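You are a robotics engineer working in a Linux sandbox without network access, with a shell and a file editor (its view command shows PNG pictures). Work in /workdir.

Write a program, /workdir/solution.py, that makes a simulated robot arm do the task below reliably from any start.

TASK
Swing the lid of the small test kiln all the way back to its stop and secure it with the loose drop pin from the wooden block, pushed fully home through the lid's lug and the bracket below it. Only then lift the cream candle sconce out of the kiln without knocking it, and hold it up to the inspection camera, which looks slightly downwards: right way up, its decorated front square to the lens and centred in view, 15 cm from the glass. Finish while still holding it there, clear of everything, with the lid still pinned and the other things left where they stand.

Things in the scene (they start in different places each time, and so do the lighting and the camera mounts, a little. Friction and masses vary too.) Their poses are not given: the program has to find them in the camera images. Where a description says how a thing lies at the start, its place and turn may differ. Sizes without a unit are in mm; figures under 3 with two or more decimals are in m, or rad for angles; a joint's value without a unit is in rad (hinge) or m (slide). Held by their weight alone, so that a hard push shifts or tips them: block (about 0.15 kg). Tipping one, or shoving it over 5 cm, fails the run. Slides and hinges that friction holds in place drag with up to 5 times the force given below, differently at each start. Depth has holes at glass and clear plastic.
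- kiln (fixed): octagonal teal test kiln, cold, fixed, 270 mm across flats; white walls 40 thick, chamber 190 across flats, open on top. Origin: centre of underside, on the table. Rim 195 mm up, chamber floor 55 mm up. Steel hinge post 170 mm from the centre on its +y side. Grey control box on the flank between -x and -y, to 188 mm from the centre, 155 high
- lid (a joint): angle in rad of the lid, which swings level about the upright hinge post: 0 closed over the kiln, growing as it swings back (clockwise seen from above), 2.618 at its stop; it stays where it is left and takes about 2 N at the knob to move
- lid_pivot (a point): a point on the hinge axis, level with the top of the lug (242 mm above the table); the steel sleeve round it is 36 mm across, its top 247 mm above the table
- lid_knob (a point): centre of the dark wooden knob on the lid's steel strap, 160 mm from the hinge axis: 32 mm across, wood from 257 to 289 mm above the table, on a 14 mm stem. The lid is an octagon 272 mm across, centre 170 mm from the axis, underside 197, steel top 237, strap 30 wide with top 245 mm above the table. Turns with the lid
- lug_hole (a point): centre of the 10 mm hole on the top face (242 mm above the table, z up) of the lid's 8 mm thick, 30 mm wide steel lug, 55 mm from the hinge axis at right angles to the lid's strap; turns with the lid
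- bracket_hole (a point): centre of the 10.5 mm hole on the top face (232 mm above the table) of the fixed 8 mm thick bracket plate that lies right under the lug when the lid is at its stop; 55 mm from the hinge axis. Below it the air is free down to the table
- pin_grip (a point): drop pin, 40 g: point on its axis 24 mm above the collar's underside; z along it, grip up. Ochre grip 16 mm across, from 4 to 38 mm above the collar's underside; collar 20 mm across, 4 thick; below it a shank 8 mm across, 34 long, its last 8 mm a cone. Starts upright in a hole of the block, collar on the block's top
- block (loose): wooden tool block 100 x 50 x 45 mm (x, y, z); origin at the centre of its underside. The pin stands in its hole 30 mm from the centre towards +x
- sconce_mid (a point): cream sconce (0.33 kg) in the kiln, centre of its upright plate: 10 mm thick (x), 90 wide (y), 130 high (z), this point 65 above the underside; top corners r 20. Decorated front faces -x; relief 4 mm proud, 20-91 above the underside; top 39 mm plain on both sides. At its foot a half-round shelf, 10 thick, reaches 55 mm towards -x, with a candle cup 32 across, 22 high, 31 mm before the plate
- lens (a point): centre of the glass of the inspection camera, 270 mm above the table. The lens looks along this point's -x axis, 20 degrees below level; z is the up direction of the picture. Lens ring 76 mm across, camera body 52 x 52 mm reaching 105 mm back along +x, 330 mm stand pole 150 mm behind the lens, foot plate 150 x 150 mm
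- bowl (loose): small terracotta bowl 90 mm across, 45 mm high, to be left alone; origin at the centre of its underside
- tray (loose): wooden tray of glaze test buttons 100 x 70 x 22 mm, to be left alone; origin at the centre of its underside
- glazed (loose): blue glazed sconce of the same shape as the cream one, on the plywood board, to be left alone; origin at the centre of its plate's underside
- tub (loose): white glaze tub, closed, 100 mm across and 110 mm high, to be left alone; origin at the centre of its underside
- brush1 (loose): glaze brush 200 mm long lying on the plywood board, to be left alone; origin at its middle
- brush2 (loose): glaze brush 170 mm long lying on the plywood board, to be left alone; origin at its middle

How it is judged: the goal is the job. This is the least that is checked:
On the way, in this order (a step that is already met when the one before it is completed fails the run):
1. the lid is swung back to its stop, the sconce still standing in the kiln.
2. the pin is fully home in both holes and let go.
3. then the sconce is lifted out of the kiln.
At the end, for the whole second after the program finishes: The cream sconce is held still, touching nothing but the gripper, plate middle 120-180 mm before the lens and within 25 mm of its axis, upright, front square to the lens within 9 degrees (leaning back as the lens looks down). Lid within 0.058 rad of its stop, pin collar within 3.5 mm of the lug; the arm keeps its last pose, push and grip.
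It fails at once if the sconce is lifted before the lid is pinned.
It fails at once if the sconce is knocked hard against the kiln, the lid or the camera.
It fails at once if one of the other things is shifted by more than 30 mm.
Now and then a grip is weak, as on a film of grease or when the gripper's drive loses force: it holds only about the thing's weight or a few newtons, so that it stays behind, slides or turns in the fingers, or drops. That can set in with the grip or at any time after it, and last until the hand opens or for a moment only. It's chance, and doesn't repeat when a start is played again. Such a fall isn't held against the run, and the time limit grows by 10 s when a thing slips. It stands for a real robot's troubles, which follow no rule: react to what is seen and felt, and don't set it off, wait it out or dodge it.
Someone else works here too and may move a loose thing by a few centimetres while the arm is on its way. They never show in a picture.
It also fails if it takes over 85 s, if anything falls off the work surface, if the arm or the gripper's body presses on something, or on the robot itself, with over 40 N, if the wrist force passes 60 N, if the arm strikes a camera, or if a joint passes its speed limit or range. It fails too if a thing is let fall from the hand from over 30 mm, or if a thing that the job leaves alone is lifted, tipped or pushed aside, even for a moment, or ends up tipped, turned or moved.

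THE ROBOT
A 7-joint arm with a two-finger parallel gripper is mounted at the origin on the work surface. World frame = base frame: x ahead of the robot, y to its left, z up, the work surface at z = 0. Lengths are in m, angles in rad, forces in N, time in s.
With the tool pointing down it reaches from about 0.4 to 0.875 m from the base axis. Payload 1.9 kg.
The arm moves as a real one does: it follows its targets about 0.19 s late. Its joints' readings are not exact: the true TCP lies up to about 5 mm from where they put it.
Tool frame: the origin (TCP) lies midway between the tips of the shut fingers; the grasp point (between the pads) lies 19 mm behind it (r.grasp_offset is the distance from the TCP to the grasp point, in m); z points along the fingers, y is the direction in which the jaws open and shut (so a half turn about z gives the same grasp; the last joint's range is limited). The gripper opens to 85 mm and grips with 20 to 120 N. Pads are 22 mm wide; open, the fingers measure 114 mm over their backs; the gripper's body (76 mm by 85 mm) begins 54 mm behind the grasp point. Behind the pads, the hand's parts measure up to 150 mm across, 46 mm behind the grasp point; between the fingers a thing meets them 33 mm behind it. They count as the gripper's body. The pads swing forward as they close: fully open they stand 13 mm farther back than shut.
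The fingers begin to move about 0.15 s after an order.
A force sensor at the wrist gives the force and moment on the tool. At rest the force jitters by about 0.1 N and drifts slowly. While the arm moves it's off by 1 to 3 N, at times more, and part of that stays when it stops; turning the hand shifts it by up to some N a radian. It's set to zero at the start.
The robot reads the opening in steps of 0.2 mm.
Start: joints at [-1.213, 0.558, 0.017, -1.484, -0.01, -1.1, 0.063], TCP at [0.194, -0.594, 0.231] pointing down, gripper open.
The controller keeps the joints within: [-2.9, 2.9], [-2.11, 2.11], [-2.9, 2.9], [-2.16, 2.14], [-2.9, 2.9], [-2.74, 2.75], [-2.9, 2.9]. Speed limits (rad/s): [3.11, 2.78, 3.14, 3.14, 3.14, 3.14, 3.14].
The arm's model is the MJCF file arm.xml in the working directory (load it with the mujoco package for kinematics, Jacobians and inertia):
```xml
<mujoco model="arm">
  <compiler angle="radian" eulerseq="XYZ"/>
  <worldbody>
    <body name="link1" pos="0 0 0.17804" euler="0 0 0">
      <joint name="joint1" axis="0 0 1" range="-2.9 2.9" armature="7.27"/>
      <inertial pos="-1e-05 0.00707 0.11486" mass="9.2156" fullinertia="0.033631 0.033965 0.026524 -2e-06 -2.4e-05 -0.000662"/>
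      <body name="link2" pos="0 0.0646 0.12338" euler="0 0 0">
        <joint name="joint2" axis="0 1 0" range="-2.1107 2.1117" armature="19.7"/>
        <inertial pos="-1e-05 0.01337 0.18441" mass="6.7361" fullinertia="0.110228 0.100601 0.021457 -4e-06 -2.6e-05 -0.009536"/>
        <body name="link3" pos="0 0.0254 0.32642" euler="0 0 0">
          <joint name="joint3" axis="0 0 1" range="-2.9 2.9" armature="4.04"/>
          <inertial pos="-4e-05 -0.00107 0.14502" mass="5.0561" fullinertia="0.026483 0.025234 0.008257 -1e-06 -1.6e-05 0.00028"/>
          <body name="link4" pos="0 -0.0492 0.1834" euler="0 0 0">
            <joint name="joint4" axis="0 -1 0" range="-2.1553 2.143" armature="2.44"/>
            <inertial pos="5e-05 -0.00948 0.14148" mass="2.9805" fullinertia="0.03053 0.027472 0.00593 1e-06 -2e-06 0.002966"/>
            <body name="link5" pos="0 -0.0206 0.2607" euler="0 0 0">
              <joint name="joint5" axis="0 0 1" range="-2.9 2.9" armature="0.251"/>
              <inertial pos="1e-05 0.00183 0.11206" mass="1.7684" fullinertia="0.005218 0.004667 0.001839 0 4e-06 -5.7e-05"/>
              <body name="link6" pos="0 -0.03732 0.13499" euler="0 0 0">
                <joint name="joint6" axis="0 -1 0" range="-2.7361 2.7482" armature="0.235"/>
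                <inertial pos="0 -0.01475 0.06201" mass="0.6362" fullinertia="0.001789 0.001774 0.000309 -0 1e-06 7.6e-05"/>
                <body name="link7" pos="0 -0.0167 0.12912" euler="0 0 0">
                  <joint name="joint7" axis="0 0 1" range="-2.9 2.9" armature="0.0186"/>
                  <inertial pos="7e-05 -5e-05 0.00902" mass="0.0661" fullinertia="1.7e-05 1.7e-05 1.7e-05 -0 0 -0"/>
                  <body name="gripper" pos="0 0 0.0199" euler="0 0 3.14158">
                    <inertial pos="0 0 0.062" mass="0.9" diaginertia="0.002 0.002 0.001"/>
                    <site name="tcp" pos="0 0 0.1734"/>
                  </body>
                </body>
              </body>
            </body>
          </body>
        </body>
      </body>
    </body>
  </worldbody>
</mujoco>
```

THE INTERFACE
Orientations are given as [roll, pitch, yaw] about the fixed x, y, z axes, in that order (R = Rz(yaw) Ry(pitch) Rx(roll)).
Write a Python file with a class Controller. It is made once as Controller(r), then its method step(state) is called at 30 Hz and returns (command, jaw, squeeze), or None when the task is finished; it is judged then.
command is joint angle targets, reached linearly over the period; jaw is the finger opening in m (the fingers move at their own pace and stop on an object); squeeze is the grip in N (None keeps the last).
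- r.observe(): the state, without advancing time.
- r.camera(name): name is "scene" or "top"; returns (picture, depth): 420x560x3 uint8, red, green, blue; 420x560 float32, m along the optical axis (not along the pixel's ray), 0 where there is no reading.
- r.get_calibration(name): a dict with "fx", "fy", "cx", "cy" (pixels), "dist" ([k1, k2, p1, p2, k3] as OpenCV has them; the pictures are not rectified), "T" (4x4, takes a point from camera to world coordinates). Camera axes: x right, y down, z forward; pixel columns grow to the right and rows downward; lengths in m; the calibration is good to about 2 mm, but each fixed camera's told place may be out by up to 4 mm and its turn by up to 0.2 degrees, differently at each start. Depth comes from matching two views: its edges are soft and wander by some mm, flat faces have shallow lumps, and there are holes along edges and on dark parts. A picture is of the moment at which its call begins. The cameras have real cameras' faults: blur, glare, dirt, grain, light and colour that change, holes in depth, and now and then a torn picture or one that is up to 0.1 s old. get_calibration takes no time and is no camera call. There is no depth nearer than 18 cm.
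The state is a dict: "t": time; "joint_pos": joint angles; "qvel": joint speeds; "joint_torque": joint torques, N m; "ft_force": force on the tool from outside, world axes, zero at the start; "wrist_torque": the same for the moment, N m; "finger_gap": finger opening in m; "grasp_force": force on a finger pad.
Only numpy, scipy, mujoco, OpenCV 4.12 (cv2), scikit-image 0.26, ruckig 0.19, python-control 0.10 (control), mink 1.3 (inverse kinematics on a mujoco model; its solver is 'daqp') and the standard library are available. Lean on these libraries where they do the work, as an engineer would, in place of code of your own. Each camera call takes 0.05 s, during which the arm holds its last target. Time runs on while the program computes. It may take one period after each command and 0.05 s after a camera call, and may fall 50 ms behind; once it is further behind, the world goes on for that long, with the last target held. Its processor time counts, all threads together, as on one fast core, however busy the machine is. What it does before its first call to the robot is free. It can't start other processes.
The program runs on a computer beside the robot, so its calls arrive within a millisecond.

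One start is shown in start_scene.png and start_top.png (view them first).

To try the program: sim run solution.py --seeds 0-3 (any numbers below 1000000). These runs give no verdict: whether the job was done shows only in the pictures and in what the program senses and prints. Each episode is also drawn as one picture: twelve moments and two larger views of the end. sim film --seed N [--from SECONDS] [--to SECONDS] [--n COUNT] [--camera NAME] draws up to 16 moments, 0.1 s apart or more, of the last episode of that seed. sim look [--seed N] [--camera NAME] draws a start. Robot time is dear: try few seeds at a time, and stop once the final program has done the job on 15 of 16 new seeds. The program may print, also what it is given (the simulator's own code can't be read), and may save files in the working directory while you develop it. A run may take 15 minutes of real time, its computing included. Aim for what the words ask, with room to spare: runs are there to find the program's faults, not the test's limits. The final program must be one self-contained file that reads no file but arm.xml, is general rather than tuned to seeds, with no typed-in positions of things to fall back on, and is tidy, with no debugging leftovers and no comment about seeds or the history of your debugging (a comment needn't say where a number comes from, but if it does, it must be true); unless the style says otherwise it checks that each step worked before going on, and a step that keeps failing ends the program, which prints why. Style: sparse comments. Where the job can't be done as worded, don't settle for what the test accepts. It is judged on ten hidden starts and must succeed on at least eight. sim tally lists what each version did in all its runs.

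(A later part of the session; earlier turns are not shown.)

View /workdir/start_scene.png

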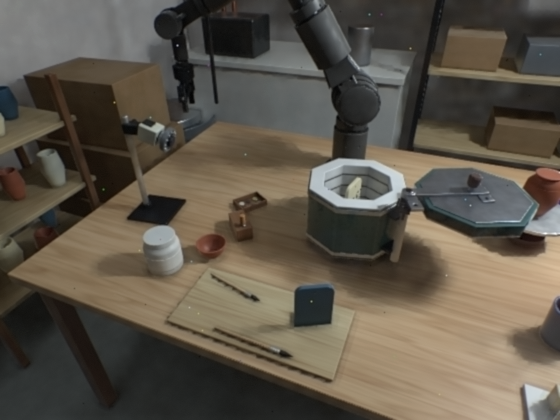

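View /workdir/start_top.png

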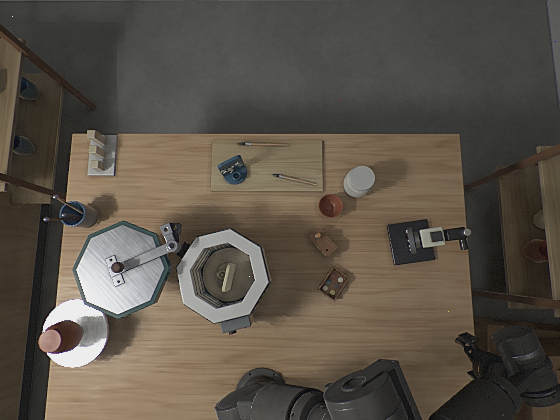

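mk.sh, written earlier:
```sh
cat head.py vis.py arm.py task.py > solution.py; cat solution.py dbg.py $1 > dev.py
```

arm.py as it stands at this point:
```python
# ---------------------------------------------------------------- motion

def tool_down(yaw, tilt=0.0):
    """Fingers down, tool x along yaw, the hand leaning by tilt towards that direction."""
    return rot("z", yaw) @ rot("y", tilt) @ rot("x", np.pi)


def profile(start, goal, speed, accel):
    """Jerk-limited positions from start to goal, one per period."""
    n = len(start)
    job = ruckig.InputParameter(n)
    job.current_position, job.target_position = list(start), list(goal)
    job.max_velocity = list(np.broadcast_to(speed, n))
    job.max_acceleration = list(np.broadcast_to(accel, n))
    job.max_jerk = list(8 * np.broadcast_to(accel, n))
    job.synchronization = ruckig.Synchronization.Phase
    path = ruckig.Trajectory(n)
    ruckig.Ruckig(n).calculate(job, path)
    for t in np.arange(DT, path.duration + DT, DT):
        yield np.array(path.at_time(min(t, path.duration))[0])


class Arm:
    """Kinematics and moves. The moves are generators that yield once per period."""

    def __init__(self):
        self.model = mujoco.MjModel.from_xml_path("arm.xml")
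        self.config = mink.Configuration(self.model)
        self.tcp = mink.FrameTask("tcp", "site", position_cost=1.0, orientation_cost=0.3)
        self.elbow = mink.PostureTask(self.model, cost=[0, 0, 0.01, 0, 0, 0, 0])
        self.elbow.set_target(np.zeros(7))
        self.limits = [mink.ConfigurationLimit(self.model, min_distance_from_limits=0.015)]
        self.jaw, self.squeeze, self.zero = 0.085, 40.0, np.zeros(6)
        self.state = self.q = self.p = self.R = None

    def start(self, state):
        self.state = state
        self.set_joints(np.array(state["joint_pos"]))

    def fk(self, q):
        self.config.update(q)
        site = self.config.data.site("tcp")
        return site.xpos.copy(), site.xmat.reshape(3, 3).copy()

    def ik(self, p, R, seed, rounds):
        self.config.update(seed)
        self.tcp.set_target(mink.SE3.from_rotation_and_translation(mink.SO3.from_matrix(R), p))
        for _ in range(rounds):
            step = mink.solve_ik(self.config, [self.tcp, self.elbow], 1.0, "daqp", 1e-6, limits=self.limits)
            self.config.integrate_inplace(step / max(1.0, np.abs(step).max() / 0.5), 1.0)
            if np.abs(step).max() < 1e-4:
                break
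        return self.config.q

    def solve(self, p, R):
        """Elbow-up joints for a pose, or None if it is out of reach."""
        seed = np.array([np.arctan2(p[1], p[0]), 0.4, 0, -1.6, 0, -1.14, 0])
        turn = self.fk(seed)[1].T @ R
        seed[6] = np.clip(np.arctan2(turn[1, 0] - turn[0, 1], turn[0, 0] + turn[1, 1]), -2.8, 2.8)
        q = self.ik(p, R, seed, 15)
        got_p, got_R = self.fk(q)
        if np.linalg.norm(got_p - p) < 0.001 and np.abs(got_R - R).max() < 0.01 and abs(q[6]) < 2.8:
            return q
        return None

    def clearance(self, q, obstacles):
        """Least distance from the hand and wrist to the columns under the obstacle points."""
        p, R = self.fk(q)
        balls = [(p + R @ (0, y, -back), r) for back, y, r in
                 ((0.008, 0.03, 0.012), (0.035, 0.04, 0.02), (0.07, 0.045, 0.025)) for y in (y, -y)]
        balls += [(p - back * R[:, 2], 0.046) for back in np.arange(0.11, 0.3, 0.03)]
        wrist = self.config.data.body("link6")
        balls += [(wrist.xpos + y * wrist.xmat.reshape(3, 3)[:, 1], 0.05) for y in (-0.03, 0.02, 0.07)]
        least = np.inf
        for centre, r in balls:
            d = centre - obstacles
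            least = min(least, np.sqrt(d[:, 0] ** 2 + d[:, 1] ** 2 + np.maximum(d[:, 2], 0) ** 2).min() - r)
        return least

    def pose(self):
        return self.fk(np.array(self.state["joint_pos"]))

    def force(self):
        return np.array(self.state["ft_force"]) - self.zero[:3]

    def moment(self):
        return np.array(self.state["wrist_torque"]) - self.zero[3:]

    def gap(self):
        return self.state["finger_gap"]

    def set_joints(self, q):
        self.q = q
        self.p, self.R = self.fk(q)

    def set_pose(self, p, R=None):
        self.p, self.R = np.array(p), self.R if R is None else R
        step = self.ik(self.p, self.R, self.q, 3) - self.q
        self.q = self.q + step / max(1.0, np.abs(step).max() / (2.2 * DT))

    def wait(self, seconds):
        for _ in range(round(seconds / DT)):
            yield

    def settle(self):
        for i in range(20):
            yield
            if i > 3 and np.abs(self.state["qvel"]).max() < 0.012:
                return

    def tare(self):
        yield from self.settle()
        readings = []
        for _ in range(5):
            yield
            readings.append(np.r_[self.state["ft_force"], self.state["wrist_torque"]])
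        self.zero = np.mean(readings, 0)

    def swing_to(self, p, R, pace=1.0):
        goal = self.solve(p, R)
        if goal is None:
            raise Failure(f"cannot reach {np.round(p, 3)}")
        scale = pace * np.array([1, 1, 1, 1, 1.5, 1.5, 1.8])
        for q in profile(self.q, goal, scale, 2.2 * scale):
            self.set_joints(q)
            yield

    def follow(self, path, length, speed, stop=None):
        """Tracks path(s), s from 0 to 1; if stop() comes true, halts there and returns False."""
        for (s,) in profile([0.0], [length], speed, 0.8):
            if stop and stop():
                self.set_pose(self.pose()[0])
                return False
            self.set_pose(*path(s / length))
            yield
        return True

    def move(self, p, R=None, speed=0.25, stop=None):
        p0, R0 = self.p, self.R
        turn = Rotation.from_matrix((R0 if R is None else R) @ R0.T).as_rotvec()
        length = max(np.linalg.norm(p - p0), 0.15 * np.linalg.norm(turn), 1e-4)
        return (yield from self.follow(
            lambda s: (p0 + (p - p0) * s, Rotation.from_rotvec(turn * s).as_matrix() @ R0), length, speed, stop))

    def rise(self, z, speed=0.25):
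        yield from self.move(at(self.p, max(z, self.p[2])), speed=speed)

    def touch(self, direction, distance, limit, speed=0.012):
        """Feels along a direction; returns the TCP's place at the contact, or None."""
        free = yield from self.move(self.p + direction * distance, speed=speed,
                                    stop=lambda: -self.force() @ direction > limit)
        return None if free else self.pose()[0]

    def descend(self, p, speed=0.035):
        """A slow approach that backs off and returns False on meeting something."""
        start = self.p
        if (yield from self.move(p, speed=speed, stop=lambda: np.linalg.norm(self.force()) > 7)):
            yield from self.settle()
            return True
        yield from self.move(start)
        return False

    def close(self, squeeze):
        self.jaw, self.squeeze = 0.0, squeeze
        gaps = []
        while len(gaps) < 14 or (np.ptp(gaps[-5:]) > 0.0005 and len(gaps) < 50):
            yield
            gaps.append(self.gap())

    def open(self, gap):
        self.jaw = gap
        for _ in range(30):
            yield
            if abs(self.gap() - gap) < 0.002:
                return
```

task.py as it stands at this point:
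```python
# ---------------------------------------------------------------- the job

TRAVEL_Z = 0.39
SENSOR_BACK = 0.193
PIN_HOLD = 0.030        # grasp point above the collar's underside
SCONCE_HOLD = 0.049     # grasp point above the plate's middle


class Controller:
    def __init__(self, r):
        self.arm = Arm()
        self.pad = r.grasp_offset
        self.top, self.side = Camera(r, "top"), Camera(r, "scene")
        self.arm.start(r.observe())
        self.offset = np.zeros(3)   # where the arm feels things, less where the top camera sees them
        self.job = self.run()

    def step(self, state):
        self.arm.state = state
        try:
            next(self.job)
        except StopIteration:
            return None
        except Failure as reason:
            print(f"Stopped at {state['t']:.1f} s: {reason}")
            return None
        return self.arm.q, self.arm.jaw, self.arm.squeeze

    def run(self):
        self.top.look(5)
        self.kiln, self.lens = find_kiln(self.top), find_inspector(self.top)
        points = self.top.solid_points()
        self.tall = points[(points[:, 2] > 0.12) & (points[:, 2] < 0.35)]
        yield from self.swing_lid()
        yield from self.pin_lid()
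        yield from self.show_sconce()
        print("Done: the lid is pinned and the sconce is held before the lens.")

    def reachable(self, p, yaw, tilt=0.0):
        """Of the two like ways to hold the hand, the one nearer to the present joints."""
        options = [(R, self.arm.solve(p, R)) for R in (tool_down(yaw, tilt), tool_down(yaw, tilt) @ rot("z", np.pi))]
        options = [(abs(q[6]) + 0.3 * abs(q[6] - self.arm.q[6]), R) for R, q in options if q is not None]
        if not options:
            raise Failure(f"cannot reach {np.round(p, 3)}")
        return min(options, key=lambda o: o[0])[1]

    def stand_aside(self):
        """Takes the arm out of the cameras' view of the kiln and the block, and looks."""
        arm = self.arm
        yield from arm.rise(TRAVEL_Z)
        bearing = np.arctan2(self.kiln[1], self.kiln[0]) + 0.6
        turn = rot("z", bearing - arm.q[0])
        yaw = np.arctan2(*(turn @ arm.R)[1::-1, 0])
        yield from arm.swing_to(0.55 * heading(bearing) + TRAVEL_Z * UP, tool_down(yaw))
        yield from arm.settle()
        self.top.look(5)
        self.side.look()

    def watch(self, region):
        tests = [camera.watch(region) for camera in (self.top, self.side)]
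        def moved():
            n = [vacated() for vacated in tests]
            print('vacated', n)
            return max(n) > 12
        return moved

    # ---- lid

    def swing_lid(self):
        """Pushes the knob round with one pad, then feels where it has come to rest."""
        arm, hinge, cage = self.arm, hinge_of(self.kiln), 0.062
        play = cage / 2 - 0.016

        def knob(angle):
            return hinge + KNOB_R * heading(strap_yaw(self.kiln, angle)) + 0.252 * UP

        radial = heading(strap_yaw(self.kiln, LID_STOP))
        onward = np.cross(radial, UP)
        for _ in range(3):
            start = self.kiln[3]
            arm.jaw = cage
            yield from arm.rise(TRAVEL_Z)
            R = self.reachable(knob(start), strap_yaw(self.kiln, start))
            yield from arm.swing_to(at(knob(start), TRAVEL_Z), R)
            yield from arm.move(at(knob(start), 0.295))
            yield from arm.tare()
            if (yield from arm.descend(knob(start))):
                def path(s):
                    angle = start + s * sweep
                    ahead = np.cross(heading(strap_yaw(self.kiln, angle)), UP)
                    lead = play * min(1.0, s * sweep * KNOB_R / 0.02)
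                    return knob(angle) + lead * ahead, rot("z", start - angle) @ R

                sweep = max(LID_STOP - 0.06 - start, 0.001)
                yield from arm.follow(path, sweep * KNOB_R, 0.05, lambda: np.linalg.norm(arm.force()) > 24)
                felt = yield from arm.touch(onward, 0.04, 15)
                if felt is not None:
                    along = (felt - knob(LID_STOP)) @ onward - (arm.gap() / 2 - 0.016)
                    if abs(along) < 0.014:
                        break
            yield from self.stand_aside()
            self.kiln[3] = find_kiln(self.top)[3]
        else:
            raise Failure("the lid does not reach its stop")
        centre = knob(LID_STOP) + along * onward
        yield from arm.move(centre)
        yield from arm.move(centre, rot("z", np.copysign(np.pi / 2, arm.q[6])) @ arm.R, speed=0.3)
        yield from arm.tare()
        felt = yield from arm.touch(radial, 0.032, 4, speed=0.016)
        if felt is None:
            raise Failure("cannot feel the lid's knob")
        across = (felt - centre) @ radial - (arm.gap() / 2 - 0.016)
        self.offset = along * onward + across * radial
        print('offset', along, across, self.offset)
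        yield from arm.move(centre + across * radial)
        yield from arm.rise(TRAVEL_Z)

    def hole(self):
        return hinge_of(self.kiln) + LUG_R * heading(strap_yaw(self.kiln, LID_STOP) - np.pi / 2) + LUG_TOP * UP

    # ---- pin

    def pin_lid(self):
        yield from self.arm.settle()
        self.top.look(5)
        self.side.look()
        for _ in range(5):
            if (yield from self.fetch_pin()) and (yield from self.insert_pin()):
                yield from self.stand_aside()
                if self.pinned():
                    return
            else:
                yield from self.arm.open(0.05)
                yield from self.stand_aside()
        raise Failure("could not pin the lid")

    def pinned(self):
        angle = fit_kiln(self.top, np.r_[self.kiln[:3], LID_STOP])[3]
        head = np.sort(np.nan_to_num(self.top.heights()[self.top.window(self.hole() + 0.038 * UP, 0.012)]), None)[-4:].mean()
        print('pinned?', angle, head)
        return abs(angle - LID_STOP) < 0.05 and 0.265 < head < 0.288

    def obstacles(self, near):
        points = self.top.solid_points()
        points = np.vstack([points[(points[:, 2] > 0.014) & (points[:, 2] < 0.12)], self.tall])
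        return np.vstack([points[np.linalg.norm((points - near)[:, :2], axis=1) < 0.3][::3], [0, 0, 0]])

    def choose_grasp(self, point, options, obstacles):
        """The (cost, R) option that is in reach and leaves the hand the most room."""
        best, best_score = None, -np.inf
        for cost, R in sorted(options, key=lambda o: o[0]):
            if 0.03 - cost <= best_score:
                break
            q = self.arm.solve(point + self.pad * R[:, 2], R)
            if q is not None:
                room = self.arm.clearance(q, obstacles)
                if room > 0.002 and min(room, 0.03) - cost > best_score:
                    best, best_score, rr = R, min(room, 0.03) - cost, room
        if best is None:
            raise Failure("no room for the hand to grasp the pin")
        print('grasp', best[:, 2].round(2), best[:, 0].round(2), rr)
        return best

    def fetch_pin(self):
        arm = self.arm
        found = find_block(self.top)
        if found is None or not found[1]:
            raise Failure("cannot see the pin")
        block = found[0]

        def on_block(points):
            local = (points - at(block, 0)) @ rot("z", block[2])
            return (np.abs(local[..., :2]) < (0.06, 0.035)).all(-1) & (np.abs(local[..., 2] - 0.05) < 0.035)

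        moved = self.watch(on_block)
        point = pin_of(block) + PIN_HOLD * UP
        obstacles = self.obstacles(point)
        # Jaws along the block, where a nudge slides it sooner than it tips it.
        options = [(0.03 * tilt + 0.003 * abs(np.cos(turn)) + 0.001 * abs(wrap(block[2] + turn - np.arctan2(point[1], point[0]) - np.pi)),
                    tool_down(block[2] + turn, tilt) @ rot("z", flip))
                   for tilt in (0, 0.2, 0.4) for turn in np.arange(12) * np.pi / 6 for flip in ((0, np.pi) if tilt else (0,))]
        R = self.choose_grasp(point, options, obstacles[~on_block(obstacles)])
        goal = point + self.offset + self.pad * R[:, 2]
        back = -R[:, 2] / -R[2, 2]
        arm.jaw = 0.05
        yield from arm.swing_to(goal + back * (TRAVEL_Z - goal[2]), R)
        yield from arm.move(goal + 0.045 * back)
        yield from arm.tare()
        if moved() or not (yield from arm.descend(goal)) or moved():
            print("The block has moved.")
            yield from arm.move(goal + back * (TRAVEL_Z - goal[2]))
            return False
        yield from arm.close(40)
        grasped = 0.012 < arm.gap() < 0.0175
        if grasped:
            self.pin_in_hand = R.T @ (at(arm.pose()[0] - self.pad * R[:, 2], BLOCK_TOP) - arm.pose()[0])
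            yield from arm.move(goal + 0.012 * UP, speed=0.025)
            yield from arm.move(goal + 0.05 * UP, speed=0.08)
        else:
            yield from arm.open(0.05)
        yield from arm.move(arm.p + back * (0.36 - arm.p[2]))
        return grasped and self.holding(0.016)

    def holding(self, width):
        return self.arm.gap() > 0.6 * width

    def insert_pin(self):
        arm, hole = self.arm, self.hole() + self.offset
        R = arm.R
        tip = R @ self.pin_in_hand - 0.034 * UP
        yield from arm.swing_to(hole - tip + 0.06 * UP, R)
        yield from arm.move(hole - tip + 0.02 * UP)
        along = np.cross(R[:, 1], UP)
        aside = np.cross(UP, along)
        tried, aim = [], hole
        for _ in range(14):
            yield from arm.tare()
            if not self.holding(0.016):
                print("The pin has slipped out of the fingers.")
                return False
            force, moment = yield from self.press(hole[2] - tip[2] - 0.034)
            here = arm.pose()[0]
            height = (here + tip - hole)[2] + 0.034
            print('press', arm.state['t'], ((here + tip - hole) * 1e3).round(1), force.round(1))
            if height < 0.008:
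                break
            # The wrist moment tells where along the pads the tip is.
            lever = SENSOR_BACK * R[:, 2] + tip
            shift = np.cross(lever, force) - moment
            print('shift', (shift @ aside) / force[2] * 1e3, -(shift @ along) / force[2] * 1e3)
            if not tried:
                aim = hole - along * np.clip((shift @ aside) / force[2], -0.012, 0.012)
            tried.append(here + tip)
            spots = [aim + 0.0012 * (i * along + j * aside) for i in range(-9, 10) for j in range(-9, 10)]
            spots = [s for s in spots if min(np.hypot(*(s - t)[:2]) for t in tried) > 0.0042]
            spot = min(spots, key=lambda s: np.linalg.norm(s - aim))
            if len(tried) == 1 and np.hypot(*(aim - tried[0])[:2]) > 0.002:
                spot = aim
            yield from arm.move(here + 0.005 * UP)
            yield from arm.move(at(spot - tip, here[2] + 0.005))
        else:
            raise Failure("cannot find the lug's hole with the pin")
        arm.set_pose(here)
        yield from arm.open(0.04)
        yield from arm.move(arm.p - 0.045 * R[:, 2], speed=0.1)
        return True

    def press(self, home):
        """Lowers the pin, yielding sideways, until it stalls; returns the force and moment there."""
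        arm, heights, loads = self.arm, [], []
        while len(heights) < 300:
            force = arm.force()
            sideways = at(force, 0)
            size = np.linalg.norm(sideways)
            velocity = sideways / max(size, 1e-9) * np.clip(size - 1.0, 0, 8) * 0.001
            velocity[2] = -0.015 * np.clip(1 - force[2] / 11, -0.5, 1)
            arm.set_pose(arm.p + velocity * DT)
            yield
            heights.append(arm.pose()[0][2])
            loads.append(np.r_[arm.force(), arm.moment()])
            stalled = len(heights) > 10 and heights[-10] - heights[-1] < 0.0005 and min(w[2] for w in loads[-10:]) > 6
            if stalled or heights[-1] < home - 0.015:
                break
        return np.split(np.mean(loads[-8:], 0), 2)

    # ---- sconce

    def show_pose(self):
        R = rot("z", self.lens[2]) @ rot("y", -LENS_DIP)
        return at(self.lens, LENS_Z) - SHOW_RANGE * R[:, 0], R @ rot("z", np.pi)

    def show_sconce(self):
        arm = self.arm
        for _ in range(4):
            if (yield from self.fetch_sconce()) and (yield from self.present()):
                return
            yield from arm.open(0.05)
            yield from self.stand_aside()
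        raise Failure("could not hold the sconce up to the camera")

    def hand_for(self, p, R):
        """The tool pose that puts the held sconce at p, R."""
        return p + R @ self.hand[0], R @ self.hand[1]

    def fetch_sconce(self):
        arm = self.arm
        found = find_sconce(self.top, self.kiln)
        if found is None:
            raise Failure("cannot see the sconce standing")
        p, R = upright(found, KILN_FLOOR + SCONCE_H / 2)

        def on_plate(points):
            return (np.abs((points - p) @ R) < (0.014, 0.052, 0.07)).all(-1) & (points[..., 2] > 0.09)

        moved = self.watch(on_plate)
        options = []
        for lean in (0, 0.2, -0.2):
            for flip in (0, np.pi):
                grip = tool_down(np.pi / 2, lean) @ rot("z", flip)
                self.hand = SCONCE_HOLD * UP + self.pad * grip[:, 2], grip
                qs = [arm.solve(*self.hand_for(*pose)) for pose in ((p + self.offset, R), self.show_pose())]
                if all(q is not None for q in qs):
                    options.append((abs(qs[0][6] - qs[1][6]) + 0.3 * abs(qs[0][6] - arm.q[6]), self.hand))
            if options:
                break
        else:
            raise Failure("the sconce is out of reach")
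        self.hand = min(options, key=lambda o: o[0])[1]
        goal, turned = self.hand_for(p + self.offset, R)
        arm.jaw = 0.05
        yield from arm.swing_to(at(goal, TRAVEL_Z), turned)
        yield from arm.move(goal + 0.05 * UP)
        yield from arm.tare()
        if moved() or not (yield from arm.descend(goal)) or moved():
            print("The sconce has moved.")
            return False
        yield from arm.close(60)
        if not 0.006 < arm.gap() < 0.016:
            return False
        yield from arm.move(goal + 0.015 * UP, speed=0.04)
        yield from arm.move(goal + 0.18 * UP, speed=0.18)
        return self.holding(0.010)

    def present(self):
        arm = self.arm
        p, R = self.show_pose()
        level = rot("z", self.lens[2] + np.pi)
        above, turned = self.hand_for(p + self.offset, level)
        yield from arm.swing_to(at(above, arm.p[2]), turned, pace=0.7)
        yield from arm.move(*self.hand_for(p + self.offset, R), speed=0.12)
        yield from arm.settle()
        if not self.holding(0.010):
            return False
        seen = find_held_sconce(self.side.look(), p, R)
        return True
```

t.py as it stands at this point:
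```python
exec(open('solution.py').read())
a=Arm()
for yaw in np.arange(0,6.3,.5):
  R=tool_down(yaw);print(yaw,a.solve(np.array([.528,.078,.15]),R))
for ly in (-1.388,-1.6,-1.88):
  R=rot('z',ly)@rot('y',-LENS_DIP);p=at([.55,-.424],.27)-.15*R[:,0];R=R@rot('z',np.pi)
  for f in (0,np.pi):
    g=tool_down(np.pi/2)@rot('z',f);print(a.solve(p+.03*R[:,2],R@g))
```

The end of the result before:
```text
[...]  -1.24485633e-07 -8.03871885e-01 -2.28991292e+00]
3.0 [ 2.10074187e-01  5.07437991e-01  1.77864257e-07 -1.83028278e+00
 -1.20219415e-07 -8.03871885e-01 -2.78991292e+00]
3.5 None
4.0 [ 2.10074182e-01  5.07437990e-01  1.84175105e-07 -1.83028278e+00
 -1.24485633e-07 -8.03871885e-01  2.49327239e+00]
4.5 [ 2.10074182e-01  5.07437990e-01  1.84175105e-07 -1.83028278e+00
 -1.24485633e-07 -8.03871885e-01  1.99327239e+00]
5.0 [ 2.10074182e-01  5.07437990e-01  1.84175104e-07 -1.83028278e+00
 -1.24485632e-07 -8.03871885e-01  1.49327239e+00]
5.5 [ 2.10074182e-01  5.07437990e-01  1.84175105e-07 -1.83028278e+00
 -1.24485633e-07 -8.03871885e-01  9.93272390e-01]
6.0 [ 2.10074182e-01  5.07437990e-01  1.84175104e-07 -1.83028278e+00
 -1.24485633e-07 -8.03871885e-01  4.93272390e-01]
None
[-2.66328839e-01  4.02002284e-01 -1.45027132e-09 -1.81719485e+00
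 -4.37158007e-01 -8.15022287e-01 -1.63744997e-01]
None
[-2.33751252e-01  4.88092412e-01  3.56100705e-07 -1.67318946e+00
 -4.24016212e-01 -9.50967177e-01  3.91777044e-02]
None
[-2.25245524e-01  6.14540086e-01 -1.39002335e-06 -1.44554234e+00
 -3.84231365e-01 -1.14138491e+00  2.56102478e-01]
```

```bash
cd /workdir; python - <<'E'
s=open('arm.py').read()
s=s.replace('''        self.config = mink''','''        self.model.jnt_range[6] = -2.82, 2.82
        self.config = mink''')
s=s.replace(" and abs(q[6]) < 2.8:",":").replace("seed, 15)","seed, 20)")
open('arm.py','w').write(s)
s=open('task.py').read()
s=s.replace("options.append((abs(qs[0][6] - qs[1][6]) + 0.3 * abs(qs[0][6] - arm.q[6]), self.hand))","options.append((abs(qs[0][6] - qs[1][6]) + 5 * (abs(qs[0][2]) + abs(qs[1][2])), self.hand))")
open('task.py','w').write(s)
E
sh mk.sh; sed -i 's/np.arange(0,6.3,.5)/np.arange(2.9,3.9,.1)/; s/^a=Arm()/a=Arm();np.set_printoptions(precision=2,suppress=True)/' t.py; python t.py; sim run dev.py --seeds 2-7
```

```text
2.9 [ 0.21  0.51  0.   -1.83 -0.   -0.8  -2.69]
3.0 [ 0.21  0.51  0.   -1.83 -0.   -0.8  -2.79]
3.1 [ 0.11  0.48  0.14 -1.87 -0.09 -0.8  -2.8 ]
3.2 [-0.02  0.46  0.31 -1.91 -0.19 -0.8  -2.8 ]
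3.3000000000000003 [ 0.57  0.69 -0.56 -1.68  0.45 -0.9   2.8 ]
3.4000000000000004 [ 0.49  0.63 -0.43 -1.72  0.33 -0.86  2.8 ]
3.5000000000000004 [ 0.4   0.58 -0.28 -1.75  0.21 -0.83  2.8 ]
3.6000000000000005 [ 0.31  0.54 -0.14 -1.79  0.1  -0.82  2.8 ]
3.7000000000000006 [ 0.21  0.51  0.   -1.83 -0.   -0.8   2.79]
3.8000000000000007 [ 0.21  0.51  0.   -1.83 -0.   -0.8   2.69]
[-0.04  0.48 -0.31 -1.74 -0.23 -0.79  2.8 ]
[-0.27  0.4  -0.   -1.82 -0.44 -0.82 -0.16]
[ 0.14  0.68 -0.61 -1.52  0.05 -0.92  2.8 ]
[-0.23  0.49  0.   -1.67 -0.42 -0.95  0.04]
[ 0.19  1.   -0.99 -1.21  0.47 -1.2   2.8 ]
[-0.23  0.61 -0.   -1.45 -0.38 -1.14  0.26]
seed 2: ran (49.73 s, 0.53 s of it while the program computed)
  peaks (forces smoothed over 0.04 s; joint_speed as a share of its limit): {'wrist_N': 28.25, 'joint_speed': 0.61}
  printed:
    offset 0.0011212633707992567 0.0012016226449355384 [0.00125155 0.00106524 0.        ]
    grasp [ 0.  0. -1.] [-0.69  0.72  0.  ] 0.05059970933990256
    vacated [np.int64(0), np.int64(0)]
    vacated [np.int64(0), np.int64(0)]
    press 33.0417 [ -0.    0.6 -33.7] [-5.5  0.  24.1]
    pinned? 2.61431459999124 0.27902602292840084
    vacated [np.int64(0), np.int64(0)]
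    vacated [np.int64(0), np.int64(0)]
    held [0.00000000e+00 0.00000000e+00 0.00000000e+00 1.11022302e-16] [ 0.0047  0.0066  0.0104 -0.1016] 389
    Done: the lid is pinned and the sconce is held before the lens.
    /workdir/logs/2144756.pkl
seed 3: ran (51.55 s, 0.62 s of it while the program computed)
  peaks (forces smoothed over 0.04 s; joint_speed as a share of its limit): {'wrist_N': 23.02, 'joint_speed': 0.61}
  printed:
    offset 0.004974460491444777 0.0011869771415558006 [0.00493399 0.00134532 0.        ]
    grasp [ 0. -0. -1.] [0.53 0.85 0.  ] 0.056174429276719194
    vacated [np.int64(0), np.int64(0)]
    vacated [np.int64(0), np.int64(0)]
    press 32.975 [  1.2   1.9 -34. ] [-2.1 -0.9 19.5]
    pinned? 2.626001230654741 0.279431418551942
    vacated [np.int64(0), np.int64(0)]
    vacated [np.int64(0), np.int64(0)]
    held [0.00000000e+00 0.00000000e+00 0.00000000e+00 1.11022302e-16] [ 0.0017 -0.0018  0.0043 -0.0029] 453
    Done: the lid is pinned and the sconce is held before the lens.
    /workdir/logs/2144756.pkl
seed 4: ran (53.83 s, 0.69 s of it while the program computed)
  peaks (forces smoothed over 0.04 s; joint_speed as a share of its limit): {'wrist_N': 22.05, 'joint_speed': 0.61}
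  printed:
    offset 0.0045320602195543375 0.0042240565185463 [0.00499387 0.00366654 0.        ]
    grasp [-0.04 -0.39 -0.92] [ 0.1   0.92 -0.39] 0.03663679544949773
    vacated [np.int64(0), np.int64(0)]
    vacated [np.int64(0), np.int64(0)]
    press 30.4 [-0.2  0.3 -2. ] [-1.   0.8 15.9]
    shift 11.7248172439645 0.3180520352321956
    press 32.5667 [ 2.3 12.2 -1.8] [ 0.4  1.2 20.5]
    shift 9.695179681196214 0.7168831911168752
    press 37.0333 [  0.6   4.5 -34.7] [-2.1  2.6 20. ]
    pinned? 2.6113478392397944 0.27797053321334936
    vacated [np.int64(0), np.int64(0)]
    vacated [np.int64(0), np.int64(0)]
    held [0.00000000e+00 0.00000000e+00 0.00000000e+00 1.11022302e-16] [ 0.0009  0.003   0.007  -0.0521] 367
    Done: the lid is pinned and the sconce is held before the lens.
    /workdir/logs/2144786.pkl
seed 5: ran (50.92 s, 0.58 s of it while the program computed)
  peaks (forces smoothed over 0.04 s; joint_speed as a share of its limit): {'wrist_N': 25.53, 'joint_speed': 0.61}
  printed:
    offset 0.0031499224842605304 0.002456002000402604 [0.00329584 0.00225642 0.        ]
    grasp [ 0.  0. -1.] [-0.03  1.    0.  ] 0.04354344435383946
    vacated [np.int64(0), np.int64(0)]
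    vacated [np.int64(0), np.int64(0)]
    press 34.9 [  1.5   4.6 -39.8] [-4.1  1.3 21. ]
    pinned? 2.618443495303449 0.28033824752335623
    vacated [np.int64(0), np.int64(0)]
    vacated [np.int64(0), np.int64(0)]
    held [0.00000000e+00 0.00000000e+00 0.00000000e+00 1.11022302e-16] [ 0.0028 -0.0074  0.0068 -0.0212] 520
    Done: the lid is pinned and the sconce is held before the lens.
    /workdir/logs/2144829.pkl
seed 6: ran (63.58 s, 0.3 s of it while the program computed)
  peaks (forces smoothed over 0.04 s; joint_speed as a share of its limit): {'wrist_N': 46.35, 'joint_speed': 0.61}
  printed:
    offset 0.006888214825868079 -5.827126805552606e-05 [ 0.00688308 -0.00027219  0.        ]
    grasp [ 0. -0. -1.] [0.57 0.82 0.  ] 0.04879845513837579
    vacated [np.int64(0), np.int64(0)]
    vacated [np.int64(0), np.int64(0)]
    press 31.9833 [  1.4   1.1 -21.5] [-2.6  2.5 19.9]
    shift 3.0855430513830315 6.493842580806659
    press 34.3167 [  5.1   3.2 -21.4] [-9.1 -3.  34.4]
    shift -3.6377687367535447 4.119378013956165
    press 36.6833 [  3.1   5.6 -21.1] [-1.5 -3.6 17.1]
    shift -7.967065057353373 -1.6343682005614788
    press 39.3167 [  1.8   5.  -21.1] [-1.5 -3.3 15.8]
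    shift -5.364436376414835 -2.9910867073769922
    press 42.0167 [  0.5   4.4 -21.1] [-1.  -2.7 15.6]
    shift -1.1785635390309006 -9.987786931692764
    press 44.55 [  4.7   0.9 -21.7] [-10.8   2.   34.3]
    shift 0.08177325696334788 11.260616934985322
    press 47.05 [ -0.1   1.2 -21.2] [-2.1  2.2 15.1]
    shift 7.2014080669887965 -0.6909108805479155
    press 49.3833 [ -0.5   1.4 -21.1] [-0.6  1.3 13.8]
    shift 9.17111638970859 0.28796090229663823
    press 51.4833 [  2.5  -0.6 -21.4] [-9.9  8.2 22.6]
    shift 10.835596811890063 13.390190112537747
    press 53.7833 [ -0.1   2.4 -21.2] [ 0.2  0.5 13.8]
    shift 9.467994935717215 -2.403798893506513
    press 55.7167 [ -0.2   2.4 -21.2] [-2.4  0.9 15.9]
    shift 5.86657626274275 -2.597485779408835
    press 57.65 [ -0.2   2.4 -21.2] [-2.7  1.1 16.8]
    shift 6.230965516817329 -1.9060806571800617
    press 59.5833 [ -0.2   2.4 -21.2] [-2.7  1.  16.7]
    shift 5.99741650188891 -2.568251157079899
    press 61.5167 [ -0.2   2.4 -21.2] [-2.9  1.  16.8]
    shift 4.805968456483609 0.7506696449431914
    Stopped at 62.2 s: cannot find the lug's hole with the pin
    /workdir/logs/2145559.pkl
seed 7: ran (49.8 s, 0.63 s of it while the program computed)
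  peaks (forces smoothed over 0.04 s; joint_speed as a share of its limit): {'wrist_N': 32.46, 'joint_speed': 0.61}
  printed:
    offset 0.009548495726690785 0.0033172078876898374 [0.00974844 0.00267313 0.        ]
    grasp [ 0.  0. -1.] [-0.57  0.82  0.  ] 0.04412100089082435
    vacated [np.int64(0), np.int64(0)]
    vacated [np.int64(0), np.int64(0)]
    press 32.825 [ -0.4  -0.3 -28.4] [-6.9  1.1 23.8]
    pinned? 2.624131039720137 0.2770106690105257
    vacated [np.int64(0), np.int64(0)]
    vacated [np.int64(0), np.int64(0)]
    held [0.00000000e+00 0.00000000e+00 0.00000000e+00 1.11022302e-16] [ 0.0064 -0.003   0.0096 -0.055 ] 551
    Done: the lid is pinned and the sconce is held before the lens.
    /workdir/logs/2145426.pkl
seed 2 drawn, picture: /workdir/pics/film_21_2.png
seed 3 drawn, picture: /workdir/pics/film_21_3.png
seed 4 drawn, picture: /workdir/pics/film_21_4.png
seed 5 drawn, picture: /workdir/pics/film_21_5.png
seed 6 drawn, picture: /workdir/pics/film_21_6.png
seed 7 drawn, picture: /workdir/pics/film_21_7.png
6 run
```

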